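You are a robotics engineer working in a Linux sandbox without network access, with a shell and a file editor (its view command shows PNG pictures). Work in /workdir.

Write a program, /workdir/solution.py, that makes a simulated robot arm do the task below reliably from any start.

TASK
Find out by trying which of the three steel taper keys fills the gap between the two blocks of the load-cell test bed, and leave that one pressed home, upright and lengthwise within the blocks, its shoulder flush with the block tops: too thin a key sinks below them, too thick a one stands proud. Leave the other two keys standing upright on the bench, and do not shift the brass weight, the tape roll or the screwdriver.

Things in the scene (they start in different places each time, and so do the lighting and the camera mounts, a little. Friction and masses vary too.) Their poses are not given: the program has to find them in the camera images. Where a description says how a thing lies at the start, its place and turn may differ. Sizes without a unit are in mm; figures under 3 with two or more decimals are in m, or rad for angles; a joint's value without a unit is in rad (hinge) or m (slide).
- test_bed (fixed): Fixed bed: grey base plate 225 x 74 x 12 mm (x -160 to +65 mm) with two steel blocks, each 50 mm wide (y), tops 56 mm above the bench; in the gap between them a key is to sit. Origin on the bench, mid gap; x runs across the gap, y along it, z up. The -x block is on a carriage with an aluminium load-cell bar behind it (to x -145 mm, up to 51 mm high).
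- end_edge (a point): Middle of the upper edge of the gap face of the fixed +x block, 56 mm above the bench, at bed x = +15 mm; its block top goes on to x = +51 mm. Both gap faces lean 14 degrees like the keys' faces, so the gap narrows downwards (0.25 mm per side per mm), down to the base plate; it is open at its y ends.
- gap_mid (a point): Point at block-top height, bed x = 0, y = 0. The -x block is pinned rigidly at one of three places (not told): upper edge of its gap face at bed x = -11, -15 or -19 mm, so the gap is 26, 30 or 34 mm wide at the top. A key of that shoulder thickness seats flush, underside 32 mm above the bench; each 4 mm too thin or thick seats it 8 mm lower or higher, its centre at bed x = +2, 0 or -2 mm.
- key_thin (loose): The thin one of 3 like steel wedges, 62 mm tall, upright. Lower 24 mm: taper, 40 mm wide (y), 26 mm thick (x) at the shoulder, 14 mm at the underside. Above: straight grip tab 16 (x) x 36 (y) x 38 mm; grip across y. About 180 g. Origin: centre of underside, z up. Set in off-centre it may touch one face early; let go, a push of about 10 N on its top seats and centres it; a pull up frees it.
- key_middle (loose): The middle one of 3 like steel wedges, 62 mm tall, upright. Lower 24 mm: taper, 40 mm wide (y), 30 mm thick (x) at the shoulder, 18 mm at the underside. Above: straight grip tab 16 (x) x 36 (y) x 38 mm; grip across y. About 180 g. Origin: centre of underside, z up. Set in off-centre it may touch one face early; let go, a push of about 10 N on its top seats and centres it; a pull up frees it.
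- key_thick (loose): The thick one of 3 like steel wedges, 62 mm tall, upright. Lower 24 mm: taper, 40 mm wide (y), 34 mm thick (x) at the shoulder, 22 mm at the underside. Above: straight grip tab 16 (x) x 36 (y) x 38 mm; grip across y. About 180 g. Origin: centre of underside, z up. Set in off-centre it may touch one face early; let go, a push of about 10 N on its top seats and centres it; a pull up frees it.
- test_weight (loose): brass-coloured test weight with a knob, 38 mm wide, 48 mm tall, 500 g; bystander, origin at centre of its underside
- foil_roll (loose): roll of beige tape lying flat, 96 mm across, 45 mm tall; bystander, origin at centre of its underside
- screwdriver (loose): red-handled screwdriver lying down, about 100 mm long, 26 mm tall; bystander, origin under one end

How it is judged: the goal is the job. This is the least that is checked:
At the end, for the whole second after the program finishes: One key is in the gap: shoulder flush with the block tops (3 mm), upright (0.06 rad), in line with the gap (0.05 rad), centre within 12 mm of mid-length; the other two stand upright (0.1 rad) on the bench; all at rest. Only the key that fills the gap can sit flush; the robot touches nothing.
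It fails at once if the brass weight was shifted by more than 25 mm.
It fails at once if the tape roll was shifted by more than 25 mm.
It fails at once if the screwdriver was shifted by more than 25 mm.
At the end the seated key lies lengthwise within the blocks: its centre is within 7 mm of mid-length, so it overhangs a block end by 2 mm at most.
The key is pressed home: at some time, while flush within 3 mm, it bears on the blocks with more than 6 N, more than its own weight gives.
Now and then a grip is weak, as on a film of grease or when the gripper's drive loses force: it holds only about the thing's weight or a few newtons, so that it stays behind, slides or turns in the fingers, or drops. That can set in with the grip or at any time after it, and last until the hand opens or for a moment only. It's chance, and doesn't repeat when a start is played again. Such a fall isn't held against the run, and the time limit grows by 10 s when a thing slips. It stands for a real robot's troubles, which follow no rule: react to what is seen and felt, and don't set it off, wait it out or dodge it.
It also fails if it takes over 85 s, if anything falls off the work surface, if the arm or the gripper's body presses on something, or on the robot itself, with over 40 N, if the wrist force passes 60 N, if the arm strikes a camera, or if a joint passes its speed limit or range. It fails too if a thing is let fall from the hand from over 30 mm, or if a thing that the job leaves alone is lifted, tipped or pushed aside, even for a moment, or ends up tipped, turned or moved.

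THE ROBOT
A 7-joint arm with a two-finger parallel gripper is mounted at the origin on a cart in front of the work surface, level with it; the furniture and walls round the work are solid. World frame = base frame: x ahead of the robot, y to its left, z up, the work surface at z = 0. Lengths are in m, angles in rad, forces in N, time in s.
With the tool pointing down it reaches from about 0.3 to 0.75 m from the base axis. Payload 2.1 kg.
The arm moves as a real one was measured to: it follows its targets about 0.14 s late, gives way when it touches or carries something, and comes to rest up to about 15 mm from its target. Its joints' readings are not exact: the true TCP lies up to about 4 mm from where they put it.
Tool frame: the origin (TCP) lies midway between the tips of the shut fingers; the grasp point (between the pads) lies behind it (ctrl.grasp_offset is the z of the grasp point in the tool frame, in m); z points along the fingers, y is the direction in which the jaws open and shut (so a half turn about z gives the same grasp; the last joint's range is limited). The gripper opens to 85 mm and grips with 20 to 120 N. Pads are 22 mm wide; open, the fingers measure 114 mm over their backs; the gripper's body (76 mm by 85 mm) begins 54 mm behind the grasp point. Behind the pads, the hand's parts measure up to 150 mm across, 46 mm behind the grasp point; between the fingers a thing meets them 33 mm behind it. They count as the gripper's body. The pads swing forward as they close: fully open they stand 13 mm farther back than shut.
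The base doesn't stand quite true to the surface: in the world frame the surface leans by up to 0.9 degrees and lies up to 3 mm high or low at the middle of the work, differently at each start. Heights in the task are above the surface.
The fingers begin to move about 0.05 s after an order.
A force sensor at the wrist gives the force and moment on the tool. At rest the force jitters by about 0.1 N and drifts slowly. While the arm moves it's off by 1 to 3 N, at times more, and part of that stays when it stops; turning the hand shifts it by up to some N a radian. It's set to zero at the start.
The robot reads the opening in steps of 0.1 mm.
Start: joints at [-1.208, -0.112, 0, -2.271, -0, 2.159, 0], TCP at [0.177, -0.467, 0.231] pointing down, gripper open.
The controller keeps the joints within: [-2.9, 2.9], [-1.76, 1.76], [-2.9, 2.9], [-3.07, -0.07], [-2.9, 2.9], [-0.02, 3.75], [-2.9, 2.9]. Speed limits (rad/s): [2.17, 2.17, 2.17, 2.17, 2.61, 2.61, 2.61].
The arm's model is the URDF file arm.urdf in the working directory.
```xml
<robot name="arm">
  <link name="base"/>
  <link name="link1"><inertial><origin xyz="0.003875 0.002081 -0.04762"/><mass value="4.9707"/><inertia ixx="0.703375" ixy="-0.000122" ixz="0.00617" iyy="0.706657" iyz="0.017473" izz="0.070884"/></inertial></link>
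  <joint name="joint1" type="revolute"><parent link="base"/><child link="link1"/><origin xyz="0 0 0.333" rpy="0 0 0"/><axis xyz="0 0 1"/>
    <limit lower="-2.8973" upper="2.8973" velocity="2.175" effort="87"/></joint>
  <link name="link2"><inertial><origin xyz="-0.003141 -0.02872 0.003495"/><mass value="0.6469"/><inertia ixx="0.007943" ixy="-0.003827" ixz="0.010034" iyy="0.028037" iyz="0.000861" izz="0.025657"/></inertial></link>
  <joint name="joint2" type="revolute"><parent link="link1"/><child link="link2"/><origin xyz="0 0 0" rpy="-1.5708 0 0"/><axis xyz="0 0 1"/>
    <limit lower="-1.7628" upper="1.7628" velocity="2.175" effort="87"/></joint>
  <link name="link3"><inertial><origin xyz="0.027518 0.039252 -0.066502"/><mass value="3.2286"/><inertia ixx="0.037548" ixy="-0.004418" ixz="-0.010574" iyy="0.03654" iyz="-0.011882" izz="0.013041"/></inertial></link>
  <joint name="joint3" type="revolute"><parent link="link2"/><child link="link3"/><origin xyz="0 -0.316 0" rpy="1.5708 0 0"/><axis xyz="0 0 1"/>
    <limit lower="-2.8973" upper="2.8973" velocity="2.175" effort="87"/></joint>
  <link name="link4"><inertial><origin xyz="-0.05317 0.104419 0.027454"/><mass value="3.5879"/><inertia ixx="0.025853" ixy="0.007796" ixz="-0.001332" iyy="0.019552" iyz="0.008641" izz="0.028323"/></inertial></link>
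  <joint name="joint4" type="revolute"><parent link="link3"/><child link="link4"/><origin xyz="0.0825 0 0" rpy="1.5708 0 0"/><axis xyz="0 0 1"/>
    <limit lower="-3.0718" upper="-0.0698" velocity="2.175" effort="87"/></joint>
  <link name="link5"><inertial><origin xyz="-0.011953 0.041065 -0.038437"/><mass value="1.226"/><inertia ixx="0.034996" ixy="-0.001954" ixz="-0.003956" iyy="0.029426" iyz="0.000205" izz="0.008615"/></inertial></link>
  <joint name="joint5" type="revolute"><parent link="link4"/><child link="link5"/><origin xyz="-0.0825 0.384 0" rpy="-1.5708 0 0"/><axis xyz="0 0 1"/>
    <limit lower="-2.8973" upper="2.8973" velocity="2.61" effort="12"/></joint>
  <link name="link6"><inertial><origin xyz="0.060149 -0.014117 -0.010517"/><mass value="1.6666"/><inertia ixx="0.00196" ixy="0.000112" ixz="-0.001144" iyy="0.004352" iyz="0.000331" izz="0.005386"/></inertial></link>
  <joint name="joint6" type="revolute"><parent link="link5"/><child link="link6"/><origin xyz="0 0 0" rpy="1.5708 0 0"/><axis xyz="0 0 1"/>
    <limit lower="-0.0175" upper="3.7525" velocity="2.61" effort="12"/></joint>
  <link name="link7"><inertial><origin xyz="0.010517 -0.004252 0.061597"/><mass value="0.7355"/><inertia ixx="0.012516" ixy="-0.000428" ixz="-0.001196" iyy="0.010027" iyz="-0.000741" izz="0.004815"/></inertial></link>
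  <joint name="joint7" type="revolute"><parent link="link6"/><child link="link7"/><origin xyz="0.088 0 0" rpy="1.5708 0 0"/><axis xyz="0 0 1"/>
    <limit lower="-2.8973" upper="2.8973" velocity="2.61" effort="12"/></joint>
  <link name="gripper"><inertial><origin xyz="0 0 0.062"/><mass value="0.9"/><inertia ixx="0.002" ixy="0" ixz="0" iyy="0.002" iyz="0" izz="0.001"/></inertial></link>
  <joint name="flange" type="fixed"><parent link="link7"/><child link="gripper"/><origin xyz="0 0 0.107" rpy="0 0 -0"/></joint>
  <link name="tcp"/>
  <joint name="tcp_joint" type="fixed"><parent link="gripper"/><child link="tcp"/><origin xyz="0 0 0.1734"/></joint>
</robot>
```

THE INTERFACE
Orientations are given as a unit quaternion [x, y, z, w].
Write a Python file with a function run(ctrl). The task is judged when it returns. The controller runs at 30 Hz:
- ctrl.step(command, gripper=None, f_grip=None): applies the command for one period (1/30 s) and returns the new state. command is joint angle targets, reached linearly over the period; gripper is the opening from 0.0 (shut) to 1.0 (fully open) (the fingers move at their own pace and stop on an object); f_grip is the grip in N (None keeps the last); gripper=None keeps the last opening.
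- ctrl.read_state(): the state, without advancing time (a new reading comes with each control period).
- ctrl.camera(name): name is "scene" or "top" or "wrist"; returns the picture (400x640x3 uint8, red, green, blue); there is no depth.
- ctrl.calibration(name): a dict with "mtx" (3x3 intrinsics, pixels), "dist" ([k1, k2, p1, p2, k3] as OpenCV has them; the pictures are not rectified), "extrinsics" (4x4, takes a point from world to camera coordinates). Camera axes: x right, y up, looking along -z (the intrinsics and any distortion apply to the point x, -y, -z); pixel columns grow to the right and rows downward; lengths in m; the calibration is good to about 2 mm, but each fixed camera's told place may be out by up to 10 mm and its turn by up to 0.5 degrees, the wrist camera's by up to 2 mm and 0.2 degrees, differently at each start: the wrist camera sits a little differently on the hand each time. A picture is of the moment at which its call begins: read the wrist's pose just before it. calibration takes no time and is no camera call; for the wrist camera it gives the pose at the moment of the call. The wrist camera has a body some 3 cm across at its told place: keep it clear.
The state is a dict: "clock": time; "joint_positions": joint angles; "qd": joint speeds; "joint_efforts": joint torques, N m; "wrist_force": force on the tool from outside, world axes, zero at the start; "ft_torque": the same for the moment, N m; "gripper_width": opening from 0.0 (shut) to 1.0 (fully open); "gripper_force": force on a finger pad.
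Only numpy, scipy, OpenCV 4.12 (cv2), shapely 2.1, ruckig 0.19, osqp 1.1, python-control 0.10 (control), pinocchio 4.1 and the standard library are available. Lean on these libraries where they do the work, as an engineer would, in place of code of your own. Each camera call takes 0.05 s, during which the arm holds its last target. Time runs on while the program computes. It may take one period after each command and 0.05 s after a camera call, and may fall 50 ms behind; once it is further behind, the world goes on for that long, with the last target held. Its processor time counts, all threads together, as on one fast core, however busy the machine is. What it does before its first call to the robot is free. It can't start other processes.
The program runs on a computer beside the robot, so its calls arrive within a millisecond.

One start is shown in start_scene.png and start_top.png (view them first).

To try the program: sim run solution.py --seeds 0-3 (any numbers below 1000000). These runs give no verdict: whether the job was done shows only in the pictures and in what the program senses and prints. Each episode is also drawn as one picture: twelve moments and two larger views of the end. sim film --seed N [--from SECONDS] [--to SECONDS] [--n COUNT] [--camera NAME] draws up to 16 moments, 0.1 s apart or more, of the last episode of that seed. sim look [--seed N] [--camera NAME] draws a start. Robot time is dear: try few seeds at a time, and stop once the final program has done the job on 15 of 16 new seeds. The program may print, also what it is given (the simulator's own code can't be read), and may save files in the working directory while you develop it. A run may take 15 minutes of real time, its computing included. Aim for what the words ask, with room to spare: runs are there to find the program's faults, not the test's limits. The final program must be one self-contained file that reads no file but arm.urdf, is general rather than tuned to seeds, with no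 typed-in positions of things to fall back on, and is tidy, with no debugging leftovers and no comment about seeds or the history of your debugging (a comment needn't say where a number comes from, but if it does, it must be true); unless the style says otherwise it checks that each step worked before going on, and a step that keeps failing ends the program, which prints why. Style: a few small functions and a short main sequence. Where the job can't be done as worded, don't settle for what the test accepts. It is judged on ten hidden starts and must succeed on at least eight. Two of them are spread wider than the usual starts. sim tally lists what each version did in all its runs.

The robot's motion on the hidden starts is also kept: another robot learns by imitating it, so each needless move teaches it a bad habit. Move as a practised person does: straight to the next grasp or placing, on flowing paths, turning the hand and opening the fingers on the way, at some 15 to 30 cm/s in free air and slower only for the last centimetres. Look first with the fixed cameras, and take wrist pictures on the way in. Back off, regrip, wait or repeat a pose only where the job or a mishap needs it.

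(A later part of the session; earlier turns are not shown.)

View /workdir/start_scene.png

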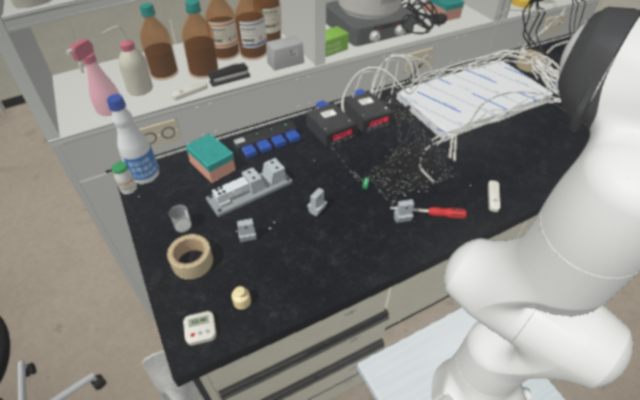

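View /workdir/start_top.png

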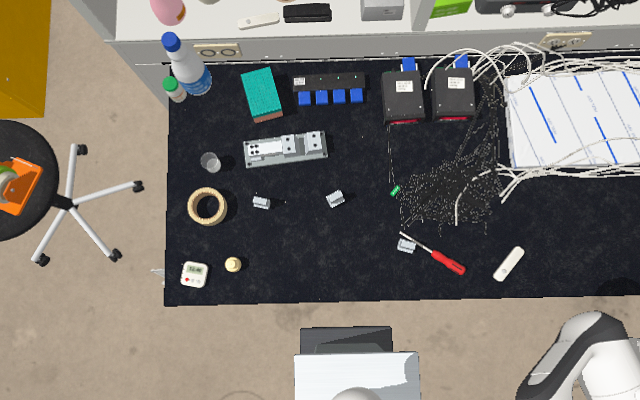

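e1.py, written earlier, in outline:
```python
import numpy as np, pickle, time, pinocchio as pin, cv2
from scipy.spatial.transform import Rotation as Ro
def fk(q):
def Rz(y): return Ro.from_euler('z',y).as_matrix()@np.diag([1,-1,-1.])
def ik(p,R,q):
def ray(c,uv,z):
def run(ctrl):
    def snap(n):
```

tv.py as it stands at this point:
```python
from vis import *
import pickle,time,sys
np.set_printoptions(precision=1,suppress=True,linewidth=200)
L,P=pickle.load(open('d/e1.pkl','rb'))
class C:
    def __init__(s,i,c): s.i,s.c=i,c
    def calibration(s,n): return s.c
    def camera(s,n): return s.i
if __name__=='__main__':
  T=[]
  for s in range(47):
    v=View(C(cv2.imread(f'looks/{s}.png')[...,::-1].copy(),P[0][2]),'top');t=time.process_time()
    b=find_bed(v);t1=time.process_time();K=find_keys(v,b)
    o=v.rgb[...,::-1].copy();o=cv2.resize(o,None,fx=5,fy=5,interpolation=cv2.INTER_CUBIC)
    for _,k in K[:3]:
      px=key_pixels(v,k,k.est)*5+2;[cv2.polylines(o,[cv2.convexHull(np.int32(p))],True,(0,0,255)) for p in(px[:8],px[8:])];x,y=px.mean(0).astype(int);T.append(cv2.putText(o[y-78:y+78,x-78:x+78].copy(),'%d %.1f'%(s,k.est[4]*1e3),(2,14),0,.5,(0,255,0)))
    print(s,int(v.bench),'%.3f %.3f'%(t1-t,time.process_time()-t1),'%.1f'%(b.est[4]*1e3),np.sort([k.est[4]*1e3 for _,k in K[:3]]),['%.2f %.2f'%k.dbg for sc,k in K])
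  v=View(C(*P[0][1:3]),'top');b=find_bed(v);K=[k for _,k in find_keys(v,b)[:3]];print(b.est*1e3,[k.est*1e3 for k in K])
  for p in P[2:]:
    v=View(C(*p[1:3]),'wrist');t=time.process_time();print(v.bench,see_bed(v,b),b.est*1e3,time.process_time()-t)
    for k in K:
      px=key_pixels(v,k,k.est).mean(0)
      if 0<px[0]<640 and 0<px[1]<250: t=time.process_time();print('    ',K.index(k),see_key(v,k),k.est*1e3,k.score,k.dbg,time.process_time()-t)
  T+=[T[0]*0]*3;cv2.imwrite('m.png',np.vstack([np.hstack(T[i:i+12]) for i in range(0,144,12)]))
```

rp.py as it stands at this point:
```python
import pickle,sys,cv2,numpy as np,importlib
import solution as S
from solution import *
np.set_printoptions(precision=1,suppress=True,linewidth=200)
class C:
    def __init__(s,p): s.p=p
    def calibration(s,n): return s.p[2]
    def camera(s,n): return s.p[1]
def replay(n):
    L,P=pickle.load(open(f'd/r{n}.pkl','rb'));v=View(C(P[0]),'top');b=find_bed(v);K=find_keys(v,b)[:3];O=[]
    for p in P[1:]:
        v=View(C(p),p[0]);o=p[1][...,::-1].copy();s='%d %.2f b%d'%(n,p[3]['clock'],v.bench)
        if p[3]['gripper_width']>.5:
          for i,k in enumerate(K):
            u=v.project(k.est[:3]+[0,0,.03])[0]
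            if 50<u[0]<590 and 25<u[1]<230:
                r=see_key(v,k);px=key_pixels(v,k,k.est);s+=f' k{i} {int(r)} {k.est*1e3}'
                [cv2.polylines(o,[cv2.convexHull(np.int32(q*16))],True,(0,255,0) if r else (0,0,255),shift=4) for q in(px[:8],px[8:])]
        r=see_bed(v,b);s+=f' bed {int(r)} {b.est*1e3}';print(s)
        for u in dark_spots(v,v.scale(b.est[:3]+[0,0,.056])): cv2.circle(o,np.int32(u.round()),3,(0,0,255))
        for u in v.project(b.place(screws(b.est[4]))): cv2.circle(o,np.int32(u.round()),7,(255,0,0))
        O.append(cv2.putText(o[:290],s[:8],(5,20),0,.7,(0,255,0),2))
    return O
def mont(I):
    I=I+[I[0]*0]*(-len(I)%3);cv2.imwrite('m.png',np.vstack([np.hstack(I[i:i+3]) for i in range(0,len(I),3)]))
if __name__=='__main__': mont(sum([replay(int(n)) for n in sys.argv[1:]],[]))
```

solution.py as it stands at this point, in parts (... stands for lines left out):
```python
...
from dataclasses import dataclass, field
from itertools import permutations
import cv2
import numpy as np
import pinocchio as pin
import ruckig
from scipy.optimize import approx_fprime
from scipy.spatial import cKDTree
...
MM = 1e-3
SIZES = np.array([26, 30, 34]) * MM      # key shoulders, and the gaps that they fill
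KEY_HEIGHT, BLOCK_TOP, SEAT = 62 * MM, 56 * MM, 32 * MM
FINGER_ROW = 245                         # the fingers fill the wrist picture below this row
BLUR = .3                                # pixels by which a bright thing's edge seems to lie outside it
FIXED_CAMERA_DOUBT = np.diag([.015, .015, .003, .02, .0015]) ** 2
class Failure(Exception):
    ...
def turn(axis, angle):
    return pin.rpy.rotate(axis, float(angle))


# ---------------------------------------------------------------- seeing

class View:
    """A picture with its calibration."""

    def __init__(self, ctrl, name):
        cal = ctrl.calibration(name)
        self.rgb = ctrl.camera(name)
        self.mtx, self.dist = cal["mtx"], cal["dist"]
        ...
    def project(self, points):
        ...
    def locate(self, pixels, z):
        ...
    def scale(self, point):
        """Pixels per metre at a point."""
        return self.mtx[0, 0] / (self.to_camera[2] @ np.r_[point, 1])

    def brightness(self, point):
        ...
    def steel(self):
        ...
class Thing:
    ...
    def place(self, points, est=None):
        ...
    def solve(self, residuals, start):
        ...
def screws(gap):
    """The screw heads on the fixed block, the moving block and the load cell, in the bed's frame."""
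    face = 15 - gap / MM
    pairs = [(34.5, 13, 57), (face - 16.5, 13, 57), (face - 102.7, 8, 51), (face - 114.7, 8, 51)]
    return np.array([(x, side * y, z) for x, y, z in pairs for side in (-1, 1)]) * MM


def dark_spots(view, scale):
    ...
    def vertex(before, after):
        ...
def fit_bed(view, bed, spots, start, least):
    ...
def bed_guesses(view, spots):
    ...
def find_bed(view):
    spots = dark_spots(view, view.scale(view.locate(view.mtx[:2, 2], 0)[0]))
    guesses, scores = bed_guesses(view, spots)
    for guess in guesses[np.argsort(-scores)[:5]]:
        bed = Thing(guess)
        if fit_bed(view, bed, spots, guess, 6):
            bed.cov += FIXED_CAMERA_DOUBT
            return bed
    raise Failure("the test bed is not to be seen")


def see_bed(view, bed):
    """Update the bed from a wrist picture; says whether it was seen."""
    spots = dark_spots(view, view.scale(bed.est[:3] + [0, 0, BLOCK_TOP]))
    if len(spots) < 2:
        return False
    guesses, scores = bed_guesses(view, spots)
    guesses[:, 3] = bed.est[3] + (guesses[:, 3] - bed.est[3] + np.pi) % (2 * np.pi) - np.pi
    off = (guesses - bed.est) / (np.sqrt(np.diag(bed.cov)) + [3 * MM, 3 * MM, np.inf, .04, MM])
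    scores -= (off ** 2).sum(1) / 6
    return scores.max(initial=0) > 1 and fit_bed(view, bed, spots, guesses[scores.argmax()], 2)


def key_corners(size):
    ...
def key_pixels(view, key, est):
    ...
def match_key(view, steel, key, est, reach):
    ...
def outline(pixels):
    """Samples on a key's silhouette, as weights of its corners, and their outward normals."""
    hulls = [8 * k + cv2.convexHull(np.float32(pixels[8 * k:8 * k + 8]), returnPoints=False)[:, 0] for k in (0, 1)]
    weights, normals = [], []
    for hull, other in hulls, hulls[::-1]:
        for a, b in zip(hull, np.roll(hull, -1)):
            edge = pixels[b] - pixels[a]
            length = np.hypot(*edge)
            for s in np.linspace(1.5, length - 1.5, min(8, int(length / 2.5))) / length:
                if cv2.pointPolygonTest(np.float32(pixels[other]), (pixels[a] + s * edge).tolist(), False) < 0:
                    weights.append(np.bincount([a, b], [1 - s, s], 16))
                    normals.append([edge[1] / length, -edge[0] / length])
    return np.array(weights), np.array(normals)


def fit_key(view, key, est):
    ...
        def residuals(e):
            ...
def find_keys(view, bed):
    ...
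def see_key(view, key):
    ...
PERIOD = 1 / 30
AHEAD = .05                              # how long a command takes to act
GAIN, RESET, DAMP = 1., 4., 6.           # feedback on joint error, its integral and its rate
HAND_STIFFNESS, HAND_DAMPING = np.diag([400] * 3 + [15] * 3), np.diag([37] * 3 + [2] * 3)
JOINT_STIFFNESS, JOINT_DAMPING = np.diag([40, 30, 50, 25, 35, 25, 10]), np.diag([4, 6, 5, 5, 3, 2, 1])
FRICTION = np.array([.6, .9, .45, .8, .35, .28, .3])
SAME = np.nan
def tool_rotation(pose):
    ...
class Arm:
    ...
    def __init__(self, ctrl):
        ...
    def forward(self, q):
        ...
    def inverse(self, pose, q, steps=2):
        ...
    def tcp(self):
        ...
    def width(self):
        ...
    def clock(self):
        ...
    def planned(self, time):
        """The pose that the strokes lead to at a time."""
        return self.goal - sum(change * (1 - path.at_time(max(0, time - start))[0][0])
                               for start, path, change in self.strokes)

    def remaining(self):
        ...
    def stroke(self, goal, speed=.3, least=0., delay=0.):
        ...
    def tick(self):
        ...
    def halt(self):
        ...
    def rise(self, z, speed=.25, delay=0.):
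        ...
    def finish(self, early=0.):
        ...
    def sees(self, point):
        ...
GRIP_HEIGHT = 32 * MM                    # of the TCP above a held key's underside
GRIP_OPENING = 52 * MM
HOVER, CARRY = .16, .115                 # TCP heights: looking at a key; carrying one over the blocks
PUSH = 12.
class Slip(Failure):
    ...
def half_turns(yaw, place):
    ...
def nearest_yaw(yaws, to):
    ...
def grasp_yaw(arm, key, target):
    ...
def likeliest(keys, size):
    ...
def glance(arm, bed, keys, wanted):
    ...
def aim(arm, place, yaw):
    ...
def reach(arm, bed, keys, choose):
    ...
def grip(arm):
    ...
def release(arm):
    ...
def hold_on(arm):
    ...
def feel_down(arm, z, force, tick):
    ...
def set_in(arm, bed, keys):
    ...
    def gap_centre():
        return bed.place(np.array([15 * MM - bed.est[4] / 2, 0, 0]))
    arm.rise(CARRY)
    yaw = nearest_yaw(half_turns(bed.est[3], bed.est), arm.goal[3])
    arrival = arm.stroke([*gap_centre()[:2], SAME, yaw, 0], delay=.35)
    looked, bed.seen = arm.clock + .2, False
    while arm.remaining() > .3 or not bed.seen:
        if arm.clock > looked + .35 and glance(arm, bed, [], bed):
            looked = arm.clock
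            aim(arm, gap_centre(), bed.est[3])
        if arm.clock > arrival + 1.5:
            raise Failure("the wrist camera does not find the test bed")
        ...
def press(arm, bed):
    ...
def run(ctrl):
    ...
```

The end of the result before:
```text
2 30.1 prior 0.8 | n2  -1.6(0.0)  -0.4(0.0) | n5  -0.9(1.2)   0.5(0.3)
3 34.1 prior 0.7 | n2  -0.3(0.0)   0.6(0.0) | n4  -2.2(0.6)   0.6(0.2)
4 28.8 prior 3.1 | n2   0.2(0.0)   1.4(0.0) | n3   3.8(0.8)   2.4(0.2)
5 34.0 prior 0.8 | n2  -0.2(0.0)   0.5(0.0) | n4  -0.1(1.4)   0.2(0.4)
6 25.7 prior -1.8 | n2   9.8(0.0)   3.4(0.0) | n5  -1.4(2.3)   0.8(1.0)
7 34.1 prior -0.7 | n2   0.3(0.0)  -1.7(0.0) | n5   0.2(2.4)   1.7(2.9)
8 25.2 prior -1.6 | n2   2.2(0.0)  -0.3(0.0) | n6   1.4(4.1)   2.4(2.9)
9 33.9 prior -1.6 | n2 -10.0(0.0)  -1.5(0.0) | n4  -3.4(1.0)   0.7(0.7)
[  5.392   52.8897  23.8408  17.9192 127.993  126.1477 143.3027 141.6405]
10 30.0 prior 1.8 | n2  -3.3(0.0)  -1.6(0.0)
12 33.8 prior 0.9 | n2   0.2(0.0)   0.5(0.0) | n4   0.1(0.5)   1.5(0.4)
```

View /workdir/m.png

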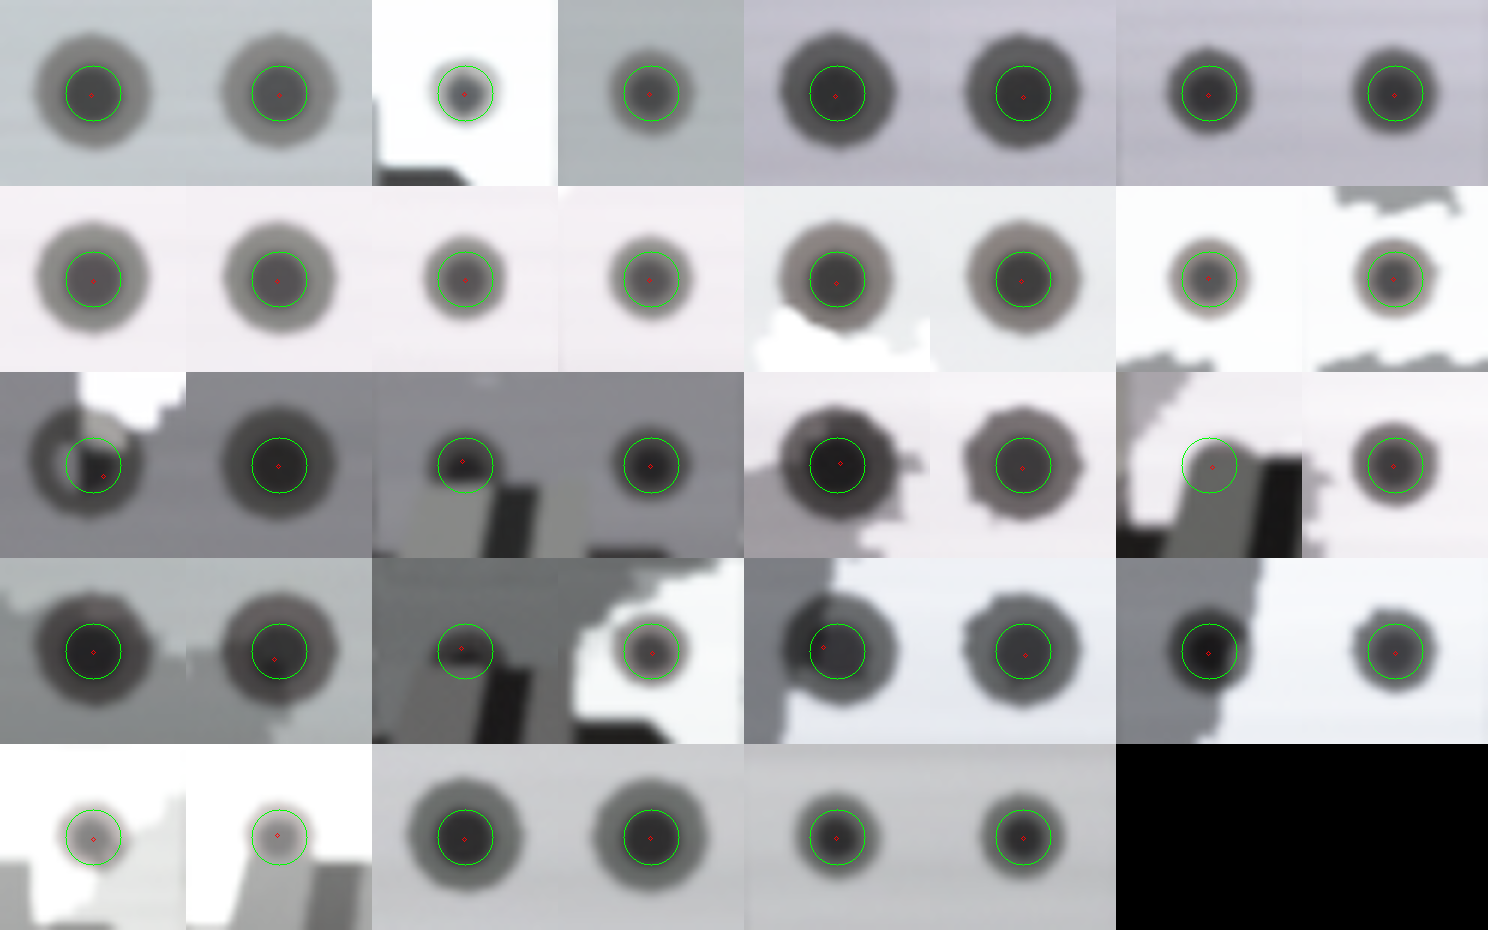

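```bash
cd /workdir; cat > solution.py <<'E'
"""Find by trial the taper key that fills the test bed's gap, and leave it pressed home.

The top camera finds the bed and the keys and suggests which key to try first; the wrist camera
corrects each aim on the way in. A trial sets the key in, pushes it home and feels how high it
stands. A key that is not flush goes back to its place and the next likeliest is tried.
"""
from dataclasses import dataclass, field
from itertools import permutations, product

import cv2
import numpy as np
import pinocchio as pin
import ruckig
from scipy.optimize import approx_fprime
from scipy.spatial import cKDTree

cv2.setNumThreads(1)

MM = 1e-3
SIZES = np.array([26, 30, 34]) * MM      # the keys' shoulders, and the gaps that they fill
KEY_HEIGHT, BLOCK_TOP = 62 * MM, 56 * MM
SEAT = 32 * MM                           # underside of a key that sits flush


class Failure(Exception):
    """The job cannot go on."""


class Mishap(Exception):
    """A key is not where it should be: look for it and try again."""


def turn(axis, angle):
    return pin.rpy.rotate(axis, float(angle))


# ---------------------------------------------------------------------------------------- seeing

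FINGER_ROW = 245                         # the fingers fill the wrist picture below this row
TOP_CAMERA_DOUBT = np.diag([.015, .015, 0, .02, .001]) ** 2
UPRIGHT = (0., 0.)                       # how a key rests: tipped by an angle, after a turn about its own z
LYING = [(1.75, 0.), (1.33, 0.), (1.62, np.pi / 2)]      # on shoulder and tab; on a taper face; on an end
BED_BOXES = [((-160, 65), (-37, 37), (0, 12)), ((-145, 55), (-25, 25), (12, 56)), ((-10, 10), (-20, 20), (56, 105))]


class View:
    """A picture with its calibration."""

    def __init__(self, ctrl, name):
        cal = ctrl.calibration(name)
        self.rgb = ctrl.camera(name)
        self.mtx, self.dist = cal["mtx"], cal["dist"]
        self.to_camera = np.diag([1., -1, -1]) @ cal["extrinsics"][:3]
        self.eye = np.linalg.inv(cal["extrinsics"])[:3, 3]
        self.rows = FINGER_ROW if name == "wrist" else len(self.rgb)
        self.grey = self.rgb[..., 0].astype(np.float32)
        self.bench = float(np.percentile(self.grey[:self.rows:4, ::4], 45 if name == "wrist" else 20))
        low, high = min(1.3 * self.bench + 8, 220), min(2.2 * self.bench + 20, 250)
        self.bright = np.clip((self.grey - low) / (high - low), 0, 1)     # 0 on the dark bench, 1 on metal

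    def project(self, points):
        p = np.atleast_2d(points) @ self.to_camera[:, :3].T + self.to_camera[:, 3]
        xy = p[:, :2] / p[:, 2:]
        xy *= 1 + self.dist[0] * (xy ** 2).sum(1, keepdims=True)
        return xy @ self.mtx[:2, :2].T + self.mtx[:2, 2]

    def locate(self, pixels, z):
        """The world points at height z that the pixels show."""
        xy = cv2.undistortPoints(np.reshape(pixels, (-1, 1, 2)).astype(float), self.mtx, self.dist)[:, 0]
        rays = np.c_[xy, np.ones(len(xy))] @ self.to_camera[:, :3]
        return self.eye + rays * (z - self.eye[2]) / rays[:, 2:]

    def scale(self, point):
        """Pixels per metre at a point."""
        return self.mtx[0, 0] / (self.to_camera[2] @ np.r_[point, 1])


@dataclass(eq=False)
class Thing:
    """Estimate of the bed or a key: x, y, z, yaw and size (gap or shoulder), with its covariance."""
    est: np.ndarray
    cov: np.ndarray = field(default_factory=lambda: np.diag([.015, .015, .003, .15, .005]) ** 2)

    def place(self, points, est=None):
        est = self.est if est is None else est
        return points @ turn("z", est[3]).T + est[:3]

    def solve(self, residuals, est):
        """Robust compromise between a picture's residuals and what is known; returns est, cov."""
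        known = np.linalg.inv(self.cov + np.diag([1.5 * MM, 1.5 * MM, .7 * MM, .005, .1 * MM]) ** 2)
        jac = approx_fprime(est, residuals, 1e-6)
        for _ in range(5):
            r = residuals(est)
            weighted = jac.T / (1 + (r / 2) ** 2)
            cov = np.linalg.inv(weighted @ jac + known)
            est = est - cov @ (weighted @ r + known @ (est - self.est))
        return est, cov


@dataclass(eq=False)
class Key(Thing):
    rest: tuple = UPRIGHT
    in_gap: bool = False
    home: np.ndarray = None                          # the estimate at which it was first grasped
    trials: list = field(default_factory=list)       # how far above the block tops its shoulder stood

    def corners(self, est):
        """World corners of the taper (first eight) and of the tab; est's x, y lie under the shoulder."""
        half = est[4] / MM / 2
        rings = [(half - 6, 20, -24), (half, 20, 0), (8, 18, 0), (8, 18, 38)]
        points = np.array([(i * x, j * y, z) for x, y, z in rings for i in (-1, 1) for j in (-1, 1)]) * MM
        points = points @ (turn("y", self.rest[0]) @ turn("z", self.rest[1])).T
        return self.place(points - [0, 0, points[:, 2].min()], est)


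def screws(gap):
    """The screw heads on the fixed block, the moving block and the load cell, in the bed's frame."""
    face = 15 - gap / MM
    pairs = [(34.5, 13, 57), (face - 16.5, 13, 57), (face - 102.7, 8, 51), (face - 114.7, 8, 51)]
    return np.array([(x, side * y, z) for x, y, z in pairs for side in (-1, 1)]) * MM


def screw_spots(view, scale):
    """Centres of screw heads: places from which the picture brightens all round at their two rims."""
    image = np.log(view.grey + 10)
    gx, gy = (cv2.Sobel(image, -1, *order, scale=1 / 8) for order in ((1, 0), (0, 1)))
    steepness, pixels = cv2.magnitude(gx, gy) + .05, scale * MM
    reach = int(5.5 * pixels + 1.5)
    dy, dx = np.mgrid[-reach:reach + 1, -reach:reach + 1]
    radius = np.hypot(dx, dy)
    rims = sum(np.exp(-((radius - r * pixels) / max(.7, .45 * pixels)) ** 2) for r in (2.2, 4.4))
    kernel = rims / rims.sum() / np.maximum(radius, 1)
    vote = cv2.filter2D(gx / steepness, -1, kernel * dx) + cv2.filter2D(gy / steepness, -1, kernel * dy)
    peaks = (vote > .36) & (vote == cv2.dilate(vote, np.ones((3, 3))))
    v, u = np.argwhere(peaks[3:-3, 3:-3]).T + 3

    def vertex(before, after):
        return (after - before) / (2 * (2 * vote[v, u] - before - after) + 1e-9)
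    return np.c_[u + vertex(vote[v, u - 1], vote[v, u + 1]), v + vertex(vote[v - 1, u], vote[v + 1, u])]


def bed_guesses(view, spots):
    """Bed estimates that take a pair of spots for a block's screws, and how many screws each explains."""
    points = view.locate(spots, BLOCK_TOP)[:, :2] @ [1, 1j]
    across = points[:, None] - points
    i, j = np.nonzero(abs(abs(across) - 26 * MM) < 3 * MM)
    along, middle = across[i, j] / abs(across[i, j]) / 1j, (points[i] + points[j]) / 2
    tree, guesses, scores = cKDTree(np.c_[points.real, points.imag]), [], []
    for gap, block in product(SIZES, (0, 2)):
        pattern = screws(gap)[:, :2] @ [1, 1j]
        origin = middle - along * pattern[block].real
        heads = origin[:, None] + along[:, None] * pattern
        miss = tree.query(np.stack([heads.real, heads.imag], -1))[0]
        scores.append(np.exp(-(miss / (4 * MM)) ** 2).sum(1))
        guesses.append(np.c_[origin.real, origin.imag, np.zeros(len(i)), np.angle(along), np.full(len(i), gap)])
    return np.vstack(guesses), np.concatenate(scores)


def fit_bed(view, bed, spots, guess, least):
    """Update the bed from the spots at its screws, if at least `least` are seen; says whether."""
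    miss, index = cKDTree(spots).query(view.project(bed.place(screws(guess[4]), guess)))
    seen = miss < 4 * MM * view.scale(guess[:3])
    if seen.sum() >= least:
        bed.est, bed.cov = bed.solve(
            lambda e: (view.project(bed.place(screws(e[4])[seen], e)) - spots[index[seen]]).ravel() / .3, guess)
    return seen.sum() >= least


def find_bed(view):
    spots = screw_spots(view, view.scale(view.locate(view.mtx[:2, 2], 0)[0]))
    guesses, scores = bed_guesses(view, spots)
    pads = np.array([(x, y, 54) for x in (-95, -80, -65, -35, 34) for y in (-3, 3)]) * MM
    for guess in guesses[np.argsort(-scores)[:20]]:
        bed = Thing(guess)
        metal = cv2.remap(view.bright, np.float32([view.project(bed.place(pads))]), None, cv2.INTER_LINEAR)
        if metal.mean() > .8 and fit_bed(view, bed, spots, guess, 6):
            bed.cov += TOP_CAMERA_DOUBT
            return bed
    raise Failure("the test bed is not to be seen")


def see_bed(view, bed):
    """Update the bed from a wrist picture; says whether it was seen."""
    heads = bed.place(screws(bed.est[4])[:4])
    middlemost = np.linalg.norm(view.project(heads) - (view.mtx[0, 2], FINGER_ROW / 2), axis=1).argmin()
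    spots = screw_spots(view, view.scale(heads[middlemost]))
    if len(spots) < 2:
        return False
    guesses, scores = bed_guesses(view, spots)
    guesses[:, 3] = bed.est[3] + (guesses[:, 3] - bed.est[3] + np.pi) % (2 * np.pi) - np.pi
    off = (guesses - bed.est) / (np.sqrt(np.diag(bed.cov)) + [3 * MM, 3 * MM, np.inf, .04, MM])
    scores -= (off ** 2).sum(1) / 6
    return scores.max(initial=0) > 1 and fit_bed(view, bed, spots, guesses[scores.argmax()], 2)


def match_key(view, key, est, reach):
    """Slide a key's silhouette over the picture; returns the best contrast and the estimate there."""
    corners = key.corners(est)
    middle, pixels = corners.mean(0), view.project(corners)
    rim, reach = max(2, round(4 * MM * view.scale(middle))), round(reach * view.scale(middle))
    origin = np.floor(pixels.min(0)).astype(int) - rim
    shape = np.zeros((np.ceil(pixels.max(0)).astype(int) + rim + 1 - origin)[::-1], np.uint8)
    for part in pixels[:8], pixels[8:]:
        cv2.fillConvexPoly(shape, cv2.convexHull(np.int32((part - origin) * 16)), 1, shift=4)
    ring = cv2.dilate(shape, np.ones((3, 3)), iterations=rim) - shape
    size = np.array(shape.shape[::-1]) + 2 * reach
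    window = cv2.getRectSubPix(view.bright, size.tolist(), (origin - reach + (size - 1) / 2).tolist())
    contrast = cv2.matchTemplate(window, np.float32(shape / shape.sum() - ring / ring.sum()), cv2.TM_CCORR)
    _, best, _, at = cv2.minMaxLoc(contrast)
    return best, est + np.r_[view.locate(view.project(middle) + at - reach, middle[2])[0] - middle, 0, 0]


def outline(pixels):
    """Samples on a key's silhouette, as weights of its corners, and their outward normals."""
    hulls = [k + cv2.convexHull(np.float32(pixels[k:k + 8]), returnPoints=False)[:, 0] for k in (0, 8)]
    weights, normals = [], []
    for hull, other in hulls, hulls[::-1]:
        for a, b in zip(hull, np.roll(hull, -1)):
            edge = pixels[b] - pixels[a]
            length = np.hypot(*edge)
            for s in np.linspace(1.5, length - 1.5, min(8, int(length / 2.5))) / length:
                if cv2.pointPolygonTest(np.float32(pixels[other]), (pixels[a] + s * edge).tolist(), False) < 0:
                    weights.append(np.bincount([a, b], [1 - s, s], 16))
                    normals.append([edge[1] / length, -edge[0] / length])
    return np.array(weights), np.array(normals)


def fit_key(view, key, est):
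    """Fit a key's silhouette to the picture's edges; returns the share of it that fits, est and cov."""
    image, steps = np.log(view.grey + 10), np.arange(-3, 3.1, .5)
    for _ in range(3):
        pixels = view.project(key.corners(est))
        weights, normals = outline(pixels)
        rays = np.float32((weights @ pixels)[:, None] + normals[:, None] * steps[:, None])
        profile = cv2.remap(image, rays, None, cv2.INTER_LINEAR, borderValue=np.nan)
        drop = -np.diff(np.minimum(profile, np.log(3 * view.bench + 30)))
        good = (drop.sum(1) > .12) & (rays[..., 1].max(1) < view.rows)
        if good.mean() < .4:
            return 0, key.est, key.cov
        weights, normals, drop = weights[good], normals[good], np.maximum(drop[good], 0) ** 3
        edges = weights @ pixels + normals * (drop @ (steps[1:] - .25) / drop.sum(1))[:, None]

        def residuals(e):
            outside = ((edges - weights @ view.project(key.corners(e))) * normals).sum(1) - .3
            return (outside - .8 * outside.mean()) / .5      # glare widens a bright thing all round
        est, cov = key.solve(residuals, est)
    odd_size = max(0, abs(est[4] - SIZES[1]) - 5.5 * MM) / (10 * MM)
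    return np.exp(-residuals(est) ** 2 / 2).sum() / len(good) - odd_size, est, cov


def blobs(view, bed):
    """Middles of the grey things of about a key's size that are within reach and not on the bed."""
    solid = np.uint8((view.bright > .6) & (view.rgb[..., 2] > .75 * view.grey))[:view.rows]
    for box in BED_BOXES:
        pixels = view.project(bed.place(np.array(list(product(*box))) * MM))
        cv2.fillConvexPoly(solid, cv2.convexHull(np.int32(pixels.round())), 0)
    width = round(10 * MM * view.scale(view.locate(view.mtx[:2, 2], 0)[0]))
    _, _, stats, centres = cv2.connectedComponentsWithStats(
        cv2.morphologyEx(solid, cv2.MORPH_OPEN, np.ones((width, width))))
    return [p for area, p in zip(stats[:, 4], view.locate(centres, .03))
            if p[0] > .2 and np.hypot(*p[:2]) < .77 and 400 < area / (view.scale(p) * MM) ** 2 < 3600]


def key_at(view, place, size, rests):
    """The key that best explains the picture at a place, and how well (at most 2)."""
    fits = []
    for rest in rests:
        for quarter in range(2 if rest == UPRIGHT else 4):
            key = Key(np.r_[place[:2], 0, 0, size], rest=rest)
            contrast, key.est = max((match_key(view, key, key.est + [0, 0, 0, yaw, 0], .012)
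                                     for yaw in (np.arange(6) / 6 + quarter) * np.pi / 2), key=lambda m: m[0])
            share, key.est, key.cov = fit_key(view, key, key.est)
            fits.append((contrast + share, key))
    return max(fits, key=lambda fit: fit[0])


def find_keys(view, bed):
    """The key-like things in the top picture, the likeliest first. Steel is as bright as the blocks."""
    def brightness(point):
        return cv2.getRectSubPix(view.grey, (3, 3), view.project(point)[0].tolist()).mean()

    def merit(fit):
        return fit[0] + min(1, brightness(fit[1].est[:3] + [0, 0, KEY_HEIGHT]) / block) / 2
    block, keys = brightness(bed.place(np.array([.034, 0, BLOCK_TOP]))), []
    for score, key in sorted((key_at(view, p, SIZES[1], [UPRIGHT]) for p in blobs(view, bed)), key=merit)[::-1]:
        if score > .7 and all(np.hypot(*(key.est - other.est)[:2]) > .025 for other in keys):
            key.cov += TOP_CAMERA_DOUBT
            keys.append(key)
    return keys


def find_clutter(view):
    """Where (x, y) things stand on the bench."""
    mask = cv2.morphologyEx(np.uint8(view.bright > .5), cv2.MORPH_OPEN, np.ones((3, 3)))
    points = view.locate(np.argwhere(mask[::2, ::2])[:, ::-1] * 2, .03)[:, :2]
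    return points[points[:, 0] > .3]


# ---------------------------------------------------------------------------------------- moving

PERIOD, AHEAD = 1 / 30, .05              # control period; how long a command takes to act
GAIN, RESET, DAMP = 1., 4., 6.           # feedback on the joint error, its integral and its rate
# The drives act as springs and dampers at the flange and at the joints, against some friction.
HAND_STIFFNESS, HAND_DAMPING = np.diag([400] * 3 + [15] * 3), np.diag([37] * 3 + [2] * 3)
JOINT_STIFFNESS, JOINT_DAMPING = np.diag([40, 30, 50, 25, 35, 25, 10]), np.diag([4, 6, 5, 5, 3, 2, 1])
FRICTION = np.array([.6, .9, .45, .8, .35, .28, .3])
STROKE, GRIP_FORCE = 85 * MM, 70.
SAME = np.nan


def tool_rotation(pose):
    """A pose is the TCP's x, y, z, a yaw, and a tilt about the jaws' axis; untilted it points down."""
    return turn("z", pose[3]) @ turn("y", pose[4]) @ np.diag([1., -1, -1])


class Arm:
    """Follows a sum of smooth strokes. They may overlap, which rounds corners and corrects aims."""

    def __init__(self, ctrl):
        self.model = pin.buildModelFromUrdf("arm.urdf")
        self.data = self.model.createData()
        self.tool, self.flange = self.model.getFrameId("tcp"), self.model.getFrameId("gripper")
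        self.ctrl, self.state = ctrl, ctrl.read_state()
        self.q = np.array(self.state["joint_positions"])
        start = self.forward(self.q)
        self.goal = np.r_[start.translation, np.arctan2(start.rotation[1, 0], start.rotation[0, 0]), 0]
        self.strokes, self.trim, self.opening, self.yielding = [], np.zeros(7), STROKE, False

    @property
    def tcp(self):
        return self.forward(self.state["joint_positions"]).translation

    @property
    def width(self):
        return self.state["gripper_width"] * STROKE

    @property
    def clock(self):
        return self.ctrl.read_state()["clock"]

    def forward(self, q):
        pin.framesForwardKinematics(self.model, self.data, q)
        return self.data.oMf[self.tool].copy()

    def inverse(self, pose, q):
        """The joints for a pose, from joints that are near it."""
        for _ in range(2):
            now = self.forward(q)
            jac = pin.computeFrameJacobian(self.model, self.data, q, self.tool, pin.LOCAL_WORLD_ALIGNED)
            error = np.r_[pose[:3] - now.translation, pin.log3(tool_rotation(pose) @ now.rotation.T)]
            q = q + jac.T @ np.linalg.solve(jac @ jac.T + 1e-4 * np.eye(6), error)
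        return q

    def can_follow(self, poses):
        """Whether the joints stay within range and need no jumps from the goal on through the poses."""
        q, path = self.q, [self.planned(self.clock), *poses]
        for start, end in zip(path, path[1:]):
            for pose in np.linspace(start, end, 2 + int(abs((end - start) * [4, 4, 4, 1, 1]).max() / .1)):
                q, before = self.inverse(pose, q), q
                margin = min((q - self.model.lowerPositionLimit).min(), (self.model.upperPositionLimit - q).min())
                if margin < .1 or q[3] > -.6 or abs(q - before).max() > .22:
                    return False
        return True

    def planned(self, time):
        """The pose that the strokes lead to at a time."""
        return self.goal - sum(change * (1 - done(np.clip(time, start, end) - start))
                               for start, end, done, change in self.strokes)

    def remaining(self):
        return max([end - self.clock for _, end, _, _ in self.strokes], default=0)

    def stroke(self, goal, speed=.3, least=0., delay=0.):
        """Add a stroke from the present goal to a new one; returns the time at which it will end."""
        change = np.nan_to_num(np.asarray(goal) - self.goal)
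        length = max(np.linalg.norm(change[:3]), .24 * np.linalg.norm(change[3:]), 1e-4)
        limits, path = ruckig.InputParameter(1), ruckig.Trajectory(1)
        limits.target_position, limits.minimum_duration = [1.], least
        limits.max_velocity, limits.max_acceleration, limits.max_jerk = [speed / length], [.9 / length], [5 / length]
        ruckig.Ruckig(1).calculate(limits, path)
        start = self.clock + delay
        self.strokes.append((start, start + path.duration, lambda t: path.at_time(t)[0][0], change))
        self.goal = self.goal + change
        return start + path.duration

    def to_height(self, z, speed=.25, delay=0.):
        return self.stroke([SAME, SAME, z, SAME, SAME], speed, delay=delay)

    def halt(self):
        """Drop the strokes and brake."""
        now = self.clock
        pose, velocity = self.planned(now), (self.planned(now + .01) - self.planned(now)) / .01
        time = np.linalg.norm(velocity * [1, 1, 1, .24, .24]) / 1.2 + .01
        self.goal = pose + velocity * time / 2
        self.strokes = [(now, now + time, lambda t: 1 - (1 - t / time) ** 2, self.goal - pose)]

    def tick(self):
        """One period: command the planned joints plus the offset at which the drives give the torque needed."""
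        self.state = self.ctrl.read_state()
        now = self.state["clock"]
        self.strokes = [stroke for stroke in self.strokes if stroke[1] > now]
        upright_elbow = -.02 * self.q[2] * np.eye(7)[2] * bool(self.strokes and not self.goal[4])
        self.q = self.inverse(self.planned(now), self.q + upright_elbow)
        soon, later = (self.inverse(self.planned(now + k * AHEAD), self.q) for k in (1, 2))
        speed, acceleration = (later - self.q) / (2 * AHEAD), (later - 2 * soon + self.q) / AHEAD ** 2
        error = np.clip(self.q - self.state["joint_positions"], -.03, .03)
        speed_error = speed - acceleration * AHEAD - self.state["qd"]
        if not self.yielding:
            self.trim = np.clip(self.trim + RESET * PERIOD * np.clip(error, -.005, .005), -.03, .03)
        jac = pin.computeFrameJacobian(self.model, self.data, soon, self.flange, pin.LOCAL_WORLD_ALIGNED)
        torque = ((jac.T @ HAND_DAMPING @ jac + JOINT_DAMPING) @ speed + FRICTION * np.tanh(speed / .02 + error / .004)
                  + pin.crba(self.model, self.data, soon) @ (acceleration + DAMP * speed_error))
        offset = np.linalg.solve(jac.T @ HAND_STIFFNESS @ jac + JOINT_STIFFNESS, torque)
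        self.state = self.ctrl.step(soon + offset + GAIN * error + self.trim, self.opening / STROKE, GRIP_FORCE)

    def finish(self, early=0., check=lambda: None):
        """Go on until the strokes have `early` seconds to run."""
        while self.remaining() > early:
            self.tick()
            check()

    def sees(self, point):
        """Whether a point lies well within the free part of the wrist picture."""
        cal = self.ctrl.calibration("wrist")
        u, v, w = cal["mtx"] @ (cal["extrinsics"][:3] @ np.r_[point, 1] * [1, -1, -1])
        return 70 < u / w < 570 and 50 < v / w < FINGER_ROW - 10


# --------------------------------------------------------------------------------------- the job

GRIP_HEIGHT = 32 * MM                    # of the TCP above a held key's underside
CLEARANCE = 16 * MM                      # by which the fingers open wider than the tab
HOVER, CARRY = .17, .115                 # TCP heights: looking down; carrying a key over the blocks
TOUCH, PUSH = 4., 11.                    # forces: set down; pressed home
FLUSH = 3.5 * MM                         # a wrong key stands at least 8 mm off


@dataclass
class Scene:
    bed: Thing
    keys: list
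    clutter: np.ndarray

    def seat(self):
        """x, y, z and yaw of a key that sits flush in the gap."""
        return np.r_[self.bed.place(np.array([15 * MM - self.bed.est[4] / 2, 0, SEAT])), self.bed.est[3]]

    def likeliest(self):
        """The key most likely to fill the gap, by the pictures and the trials so far."""
        if len(self.keys) < 3:
            raise Failure("the three keys are not all to be seen")

        def doubt(thing, size):
            return min(12, (thing.est[4] - size) ** 2 / (thing.cov[4, 4] + MM ** 2))

        def cost(order, gap):
            return doubt(self.bed, SIZES[gap]) + sum(
                doubt(key, size) + sum(((proud - 2 * (size - SIZES[gap])) / MM) ** 2 for proud in key.trials)
                for key, size in zip(order, SIZES))
        order, gap = min(product(permutations(self.keys[:3]), range(3)), key=lambda case: cost(*case))
        return order[gap]


def hand_yaws(spot):
    """The hand's yaws, a half turn apart, for a key at a spot (x, y, z, yaw) that the last joint reaches."""
    yaws = spot[3] + np.pi * np.arange(-4, 5)
    return yaws[abs(yaws - np.arctan2(spot[1], spot[0])) < 2.65]


def correct_aim(arm, spot):
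    yaw = arm.goal[3] + (spot[3] - arm.goal[3] + np.pi / 2) % np.pi - np.pi / 2
    arm.stroke([*spot[:2], SAME, yaw, SAME], least=.3)


def feel_down(arm, z, force, check=lambda: None):
    """Let the descent end slowly, at most at z, where the hand meets the force; says whether it did."""
    arm.to_height(z, .04, delay=max(0, arm.remaining() - .3))
    felt = 0
    while arm.remaining() > 0 and felt < 3:
        arm.tick()
        check()
        felt = felt + 1 if arm.state["wrist_force"][2] > force else 0
        arm.yielding = arm.tcp[2] < z + .03
    arm.halt()
    return felt > 0


def reach(arm, scene, key, onward):
    """Bring the open fingers round a standing key, with the yaw that leaves least to turn in all."""
    yaw = min(hand_yaws(key.est), key=lambda y: abs(y - arm.goal[3]) + 1.1 * abs(hand_yaws(onward) - y).min())
    arm.opening = 36 * MM + CLEARANCE * (2 if key.in_gap else 1)
    arrival = arm.stroke([*key.est[:2], HOVER, yaw, 0])
    if key.cov[0, 0] > .005 ** 2:
        while arm.remaining() > .6 and not arm.sees(key.est[:3] + [0, 0, .03]):
            arm.tick()
        arm.finish(.9)
        contrast, est = match_key(View(arm.ctrl, "wrist"), key, key.est, .028)
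        if contrast > .5:
            key.est = est
            correct_aim(arm, est)
    arm.finish(.4)
    arm.to_height(key.est[2] + GRIP_HEIGHT, .2)
    while arm.clock < arrival and arm.tcp[2] > HOVER - .03:
        arm.tick()
    if not key.in_gap:
        view = View(arm.ctrl, "wrist")
        share, est, cov = fit_key(view, key, match_key(view, key, key.est, .02)[1])
        if share < .45:
            raise Mishap("the key is not seen as expected")
        key.est, key.cov, key.home = est, cov, est if key.home is None else key.home
        correct_aim(arm, est)
    arm.finish(check=lambda: check_free(arm))


def check_free(arm):
    if np.linalg.norm(arm.state["wrist_force"]) > 15:
        raise Mishap("the hand ran into something")


def check_held(arm, width):
    if abs(arm.width - width) > 5 * MM:
        raise Mishap("the key is not between the fingers")


def grip(arm, width):
    arm.opening, arm.yielding, before = 0, False, np.inf
    while arm.state["gripper_force"] < GRIP_FORCE / 2 and (arm.width > width + 3 * MM or arm.width < before - .3 * MM):
        before = arm.width
        for _ in range(2):
            arm.tick()
        if abs(arm.width - before) < .1 * MM and arm.state["gripper_force"] > 1:
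            break
    check_held(arm, width)


def release(arm, width):
    arm.opening, arm.yielding, until = width + CLEARANCE, False, arm.clock + 1
    while arm.width < width + 4 * MM and arm.clock < until:
        arm.tick()


def carry(arm, scene, key, to_gap):
    """Lift the held key, carry it to the gap or its home, lower it until it is borne, and let go."""
    def held():
        check_held(arm, 36 * MM)

    def look_at_bed():
        seen = see_bed(View(arm.ctrl, "wrist"), scene.bed)
        correct_aim(arm, scene.seat())
        return seen
    spot = scene.seat() if to_gap else key.home
    arm.to_height(CARRY)
    yaw = min(hand_yaws(spot), key=lambda y: abs(y - arm.goal[3]))
    arrival = arm.stroke([*spot[:2], SAME, yaw, 0], delay=.35)
    if to_gap:
        arm.finish(.75, held)
        if any(map(arm.sees, scene.bed.place(screws(scene.bed.est[4])[:4]))):
            look_at_bed()
        arm.finish(.25, held)
        while not look_at_bed():
            if arm.clock > arrival + 2:
                raise Failure("the wrist camera does not find the test bed")
            arm.finish(0, held)
        spot = scene.seat()
    arm.finish(.3, held)
    arm.to_height(spot[2] + GRIP_HEIGHT + .015, .13)
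    feel_down(arm, spot[2] + GRIP_HEIGHT - .012, TOUCH, held)
    release(arm, 36 * MM)
    key.est, key.in_gap = np.r_[spot[:4], key.est[4]], to_gap


def press(arm, scene, key):
    """Push the key home with shut fingers and withdraw; returns how far its shoulder stands proud."""
    flush = scene.seat()[2] + KEY_HEIGHT
    arm.to_height(max(flush + .014, arm.tcp[2] + .04))
    arm.finish(.25)
    arm.opening = 0
    while arm.width > 25 * MM and arm.state["gripper_force"] < 5:
        arm.tick()
    if not feel_down(arm, flush - .04, PUSH):
        raise Mishap("no key is felt in the gap")
    see_bed(View(arm.ctrl, "wrist"), scene.bed)
    top, arm.yielding = arm.tcp[2], False
    arm.to_height(HOVER)
    arm.finish(.4)
    arm.opening = 36 * MM + CLEARANCE
    arm.finish()
    see_bed(View(arm.ctrl, "wrist"), scene.bed)
    key.est[2] = top - KEY_HEIGHT
    return key.est[2] - scene.seat()[2]


def look_for(arm, scene, key):
    """Look down on where a key went missing; updates it and says whether it is on the bench there."""
    arm.halt()
    place, arm.yielding = arm.goal[:2], False
    others = [other.est[:2] for other in scene.keys[:3] if other is not key]
    for height in .19, .32:
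        arm.stroke([*(place + .04 * tool_rotation(arm.goal)[:2, 0]), SAME, SAME, 0], delay=.35)
        arm.to_height(height)
        arm.opening = 36 * MM + CLEARANCE
        arm.finish()
        view = View(arm.ctrl, "wrist")
        see_bed(view, scene.bed)
        near = [p for p in blobs(view, scene.bed)
                if np.hypot(*(p[:2] - place)) < height * .7 and all(np.hypot(*(p[:2] - o)) > .03 for o in others)]
        score, found = max((key_at(view, p, key.est[4], [UPRIGHT, *LYING]) for p in near),
                           key=lambda fit: fit[0], default=(0, None))
        if score > 1.25:
            key.est[:4], key.cov[:4, :4], key.rest, key.in_gap = found.est[:4], found.cov[:4, :4], found.rest, False
            key.cov[4, :4] = key.cov[:4, 4] = 0
            return True
    return False


HAND_POINTS = np.array([*product((-38, 38), range(-60, 61, 30), (-70, -100, -130)), (-80, -11, -143),
                        *product((-55, 55), (-30, 30), (-200, -270))]) * MM


def righting_poses(arm, scene, key):
    """Tilted poses in which to grasp a lying key and to stand it at its home, clear of other things."""
    clutter = cKDTree(scene.clutter[np.linalg.norm(scene.clutter - key.home[:2], axis=1) > .05])

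    def crowding(pose):
        points = HAND_POINTS @ tool_rotation(pose).T + pose[:3]
        floor = np.where(clutter.query(points[:, :2])[0] < .025, .065, .025)
        return np.maximum(floor - points[:, 2], 0).sum()
    tab, options = key.place(np.array([14 * MM, 0, 0])), []
    for yaw, tilt, swing in product(hand_yaws(key.est), (.8, .65, .5), np.arange(-3, 4) * np.pi / 4):
        side = np.cos(yaw - key.est[3]).round()
        grasp = np.r_[tab[:2], tab[2] + 11 * MM * np.sin(tilt), yaw, side * tilt]
        stand = np.r_[key.home[:2], key.home[2] + 38 * MM, yaw + swing, side * (tilt - key.rest[0])]
        options.append((crowding(grasp) + crowding(stand) + .004 * (abs(swing) + abs(yaw - arm.goal[3])), grasp, stand))
    for _, grasp, stand in sorted(options, key=lambda option: option[0]):
        above_grasp, above_stand = (np.r_[pose[:2], CARRY + .02, pose[3:]] for pose in (grasp, stand))
        if arm.can_follow([above_grasp, grasp, above_grasp, above_stand, stand]):
            return grasp, stand
    raise Failure("the fallen key lies where the arm cannot right it")


def stand_up(arm, scene, key):
    """Grasp a lying key's tab with the hand tilted one way, and stand it up by tilting the other way."""
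    width = 16 * MM if key.rest[1] else 36 * MM
    grasp, stand = righting_poses(arm, scene, key)

    def lower(pose, delay, check):
        arm.stroke(np.r_[pose[:2], SAME, pose[3:]], .2, delay=delay)
        arm.finish(.4, check)
        arm.to_height(pose[2] + .012, .15)
        feel_down(arm, pose[2] - .012, TOUCH, check)
    arm.opening = width + 1.5 * CLEARANCE
    arm.to_height(CARRY + .02)
    lower(grasp, 0, lambda: None)
    arm.to_height(arm.tcp[2] + 2 * MM)
    arm.finish()
    grip(arm, width)
    arm.to_height(CARRY + .02)
    lower(stand, .4, lambda: check_held(arm, width))
    release(arm, width + CLEARANCE / 2)
    key.est[:4], key.rest = np.r_[key.home[:3], stand[3] + key.rest[1]], UPRIGHT
    key.cov += TOP_CAMERA_DOUBT
    arm.to_height(HOVER)
    arm.finish(.4)


def recover(arm, scene, key):
    """Find out where a key is after a mishap. One that is not on the bench is taken to be in the gap."""
    near_gap = np.hypot(*(arm.tcp - scene.seat()[:3])[:2]) < .08
    if look_for(arm, scene, key):
        key.home = key.est.copy() if key.home is None else key.home
    elif key.home is None:
        scene.keys.remove(key)
    elif near_gap:
        key.est[:4], key.rest, key.in_gap = scene.seat(), UPRIGHT, True
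    else:
        raise Failure("the dropped key is not to be found")


def next_step(arm, scene, key, wanted):
    """Move a key: the wanted one into the gap for trial, another out of it. Says whether the job is done."""
    if key.rest != UPRIGHT:
        stand_up(arm, scene, key)
        if not wanted:
            return False
    reach(arm, scene, key, scene.seat() if wanted else key.home)
    grip(arm, 36 * MM)
    carry(arm, scene, key, wanted)
    if not wanted:
        arm.to_height(HOVER)
        arm.finish(.4)
        return False
    key.trials.append(press(arm, scene, key))
    print(f"tried the key of about {key.est[4] / MM:.0f} mm: its shoulder stands {key.trials[-1] / MM:+.1f} mm")
    return abs(key.trials[-1]) < FLUSH


def run(ctrl):
    arm = Arm(ctrl)
    try:
        view = View(ctrl, "top")
        bed = find_bed(view)
        scene = Scene(bed, find_keys(view, bed), find_clutter(view))
        for _ in range(10):
            wanted = scene.likeliest()
            key = next((k for k in scene.keys if k.in_gap or k.rest != UPRIGHT), wanted)
            try:
                if next_step(arm, scene, key, key is wanted):
                    print("done: this key fills the gap and is pressed home")
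                    return
            except Mishap as mishap:
                print(f"mishap: {mishap}")
                recover(arm, scene, key)
        raise Failure("no key sits flush after repeated tries")
    except Failure as failure:
        print(f"giving up: {failure}")
E
sed -i 's/key_pixels(v,k,k.est)/v.project(k.corners(k.est))/' tv.py rp.py
cat > tv.py <<'E'
from rp import *
import time,glob
L,P=pickle.load(open('d/e1.pkl','rb'))
for s in range(47):
    v=View(C((0,cv2.imread(f'looks/{s}.png')[...,::-1].copy(),P[0][2])),'top');t=time.process_time()
    b=find_bed(v);t1=time.process_time();K=find_keys(v,b);find_clutter(v)
    sc=sorted([round(key_at(v,p,.03,[UPRIGHT])[0],2) for p in blobs(v,b)])[::-1]
    print(s,len(screw_spots(v,380)),'%.3f %.3f'%(t1-t,time.process_time()-t1),b.est*1e3,np.sort([k.est[4]*1e3 for k in K[:3]]),*sc[:5])
for n in range(2,13):
    L,P=pickle.load(open(f'd/r{n}.pkl','rb'));v=View(C(P[0]),'top');b=find_bed(v);K=find_keys(v,b);s=f'{n} {b.est[4]*1e3:.1f} {np.sort([k.est[4]*1e3 for k in K[:3]])}'
    from e1 import fk
    touch=fk(P[-2][3]['joint_positions'])[2,3]-.094
    for p in P[1:]:
        r=see_bed(View(C(p),'wrist'),b);s+=' %5.1f/%.1f'%((touch-b.est[2])*1e3,b.est[4]*1e3) if r else ' -'
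    print(s)
E
OMP_NUM_THREADS=1 python tv.py
```

```text
0 2466 0.265 0.112 [  614.2    69.7    -0.1 -1916.7    34.1] [28.2 28.7 34.1] 1.84 1.73 1.71 1.09
1 2521 0.170 0.118 [  693.2    40.6     1.3 -1239.3    31.2] [27.2 29.7 35.5] 1.77 1.73 1.72 1.12 0.29
2 2491 0.162 0.158 [  700.8   -80.1    -1.9 -1828.7    32.2] [29.3 31.2 35.1] 1.81 1.75 1.74 1.65 1.18
3 2371 0.143 0.133 [  511.1   -11.7    -1.  -1502.1    24.8] [26.9 31.5 34.8] 1.77 1.73 1.7 1.12 0.88
4 2664 0.189 0.134 [  645.7   111.1    -0.1 -1836.5    30.3] [25.9 32.7 33.7] 1.76 1.73 1.62 1.09 0.49
5 2602 0.171 0.134 [  640.8   188.1    -2.3 -1706.3    31.6] [26.2 31.4 35.9] 1.74 1.7 1.69 1.23 1.13
6 1966 0.105 0.156 [  703.8   113.5    -1.8 -1679.3    32.5] [28.  31.3 34.8] 1.76 1.75 1.71 1.27 1.1
7 2589 0.165 0.107 [  667.9    65.      1.4 -1750.4    27.5] [29.4 33.3 35. ] 1.78 1.72 1.7 1.16
8 2561 0.159 0.109 [  711.2    33.8    -1.4 -1344.4    32.4] [26.  29.3 33.2] 1.77 1.77 1.64 1.08
9 2634 0.172 0.133 [  682.2    30.9    -1.8 -1384.5    28.2] [28.7 29.9 33.9] 1.76 1.76 1.65 1.1 0.81
10 2096 0.120 0.130 [  591.     43.7    -1.9 -1791.6    32. ] [26.9 30.4 35.4] 1.8 1.78 1.71 1.28 1.13
11 2637 0.172 0.132 [  675.7   100.6    -1.1 -1907.3    25.7] [25.4 31.6 34. ] 1.83 1.81 1.72 1.19 1.04
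12 2673 0.177 0.103 [  684.7   195.3    -1.8 -1824.8    28.1] [27.7 31.9 33.5] 1.81 1.73 1.66 0.81
13 1793 0.093 0.105 [  688.9    40.8     0.3 -1716.6    30.8] [28.1 30.4 34.2] 1.85 1.77 1.72 0.95
14 2551 0.166 0.136 [  613.4    91.      0.3 -1290.9    34.3] [29.8 30.8 34.2] 1.86 1.76 1.71 1.06 0.87
15 1874 0.095 0.131 [  726.5    92.9    -0.1 -1876.7    34.1] [27.3 30.4 35.1] 1.71 1.68 1.66 1.63 1.22
16 2626 0.239 0.130 [  608.2    88.2    -1.7 -1672.9    28.1] [26.  32.7 37.1] 1.75 1.67 1.57 1.56 1.29
17 1823 0.090 0.135 [  656.4    19.6     1.5 -1644.3    27.1] [27.2 31.2 36.7] 1.63 1.59 1.51 1.06 1.0
Traceback (most recent call last):
  File "/workdir/tv.py", line 6, in <module>
    b=find_bed(v);t1=time.process_time();K=find_keys(v,b);find_clutter(v)
  File "/workdir/solution.py", line 179, in find_bed
    raise Failure("the test bed is not to be seen")
solution.Failure: the test bed is not to be seen
```

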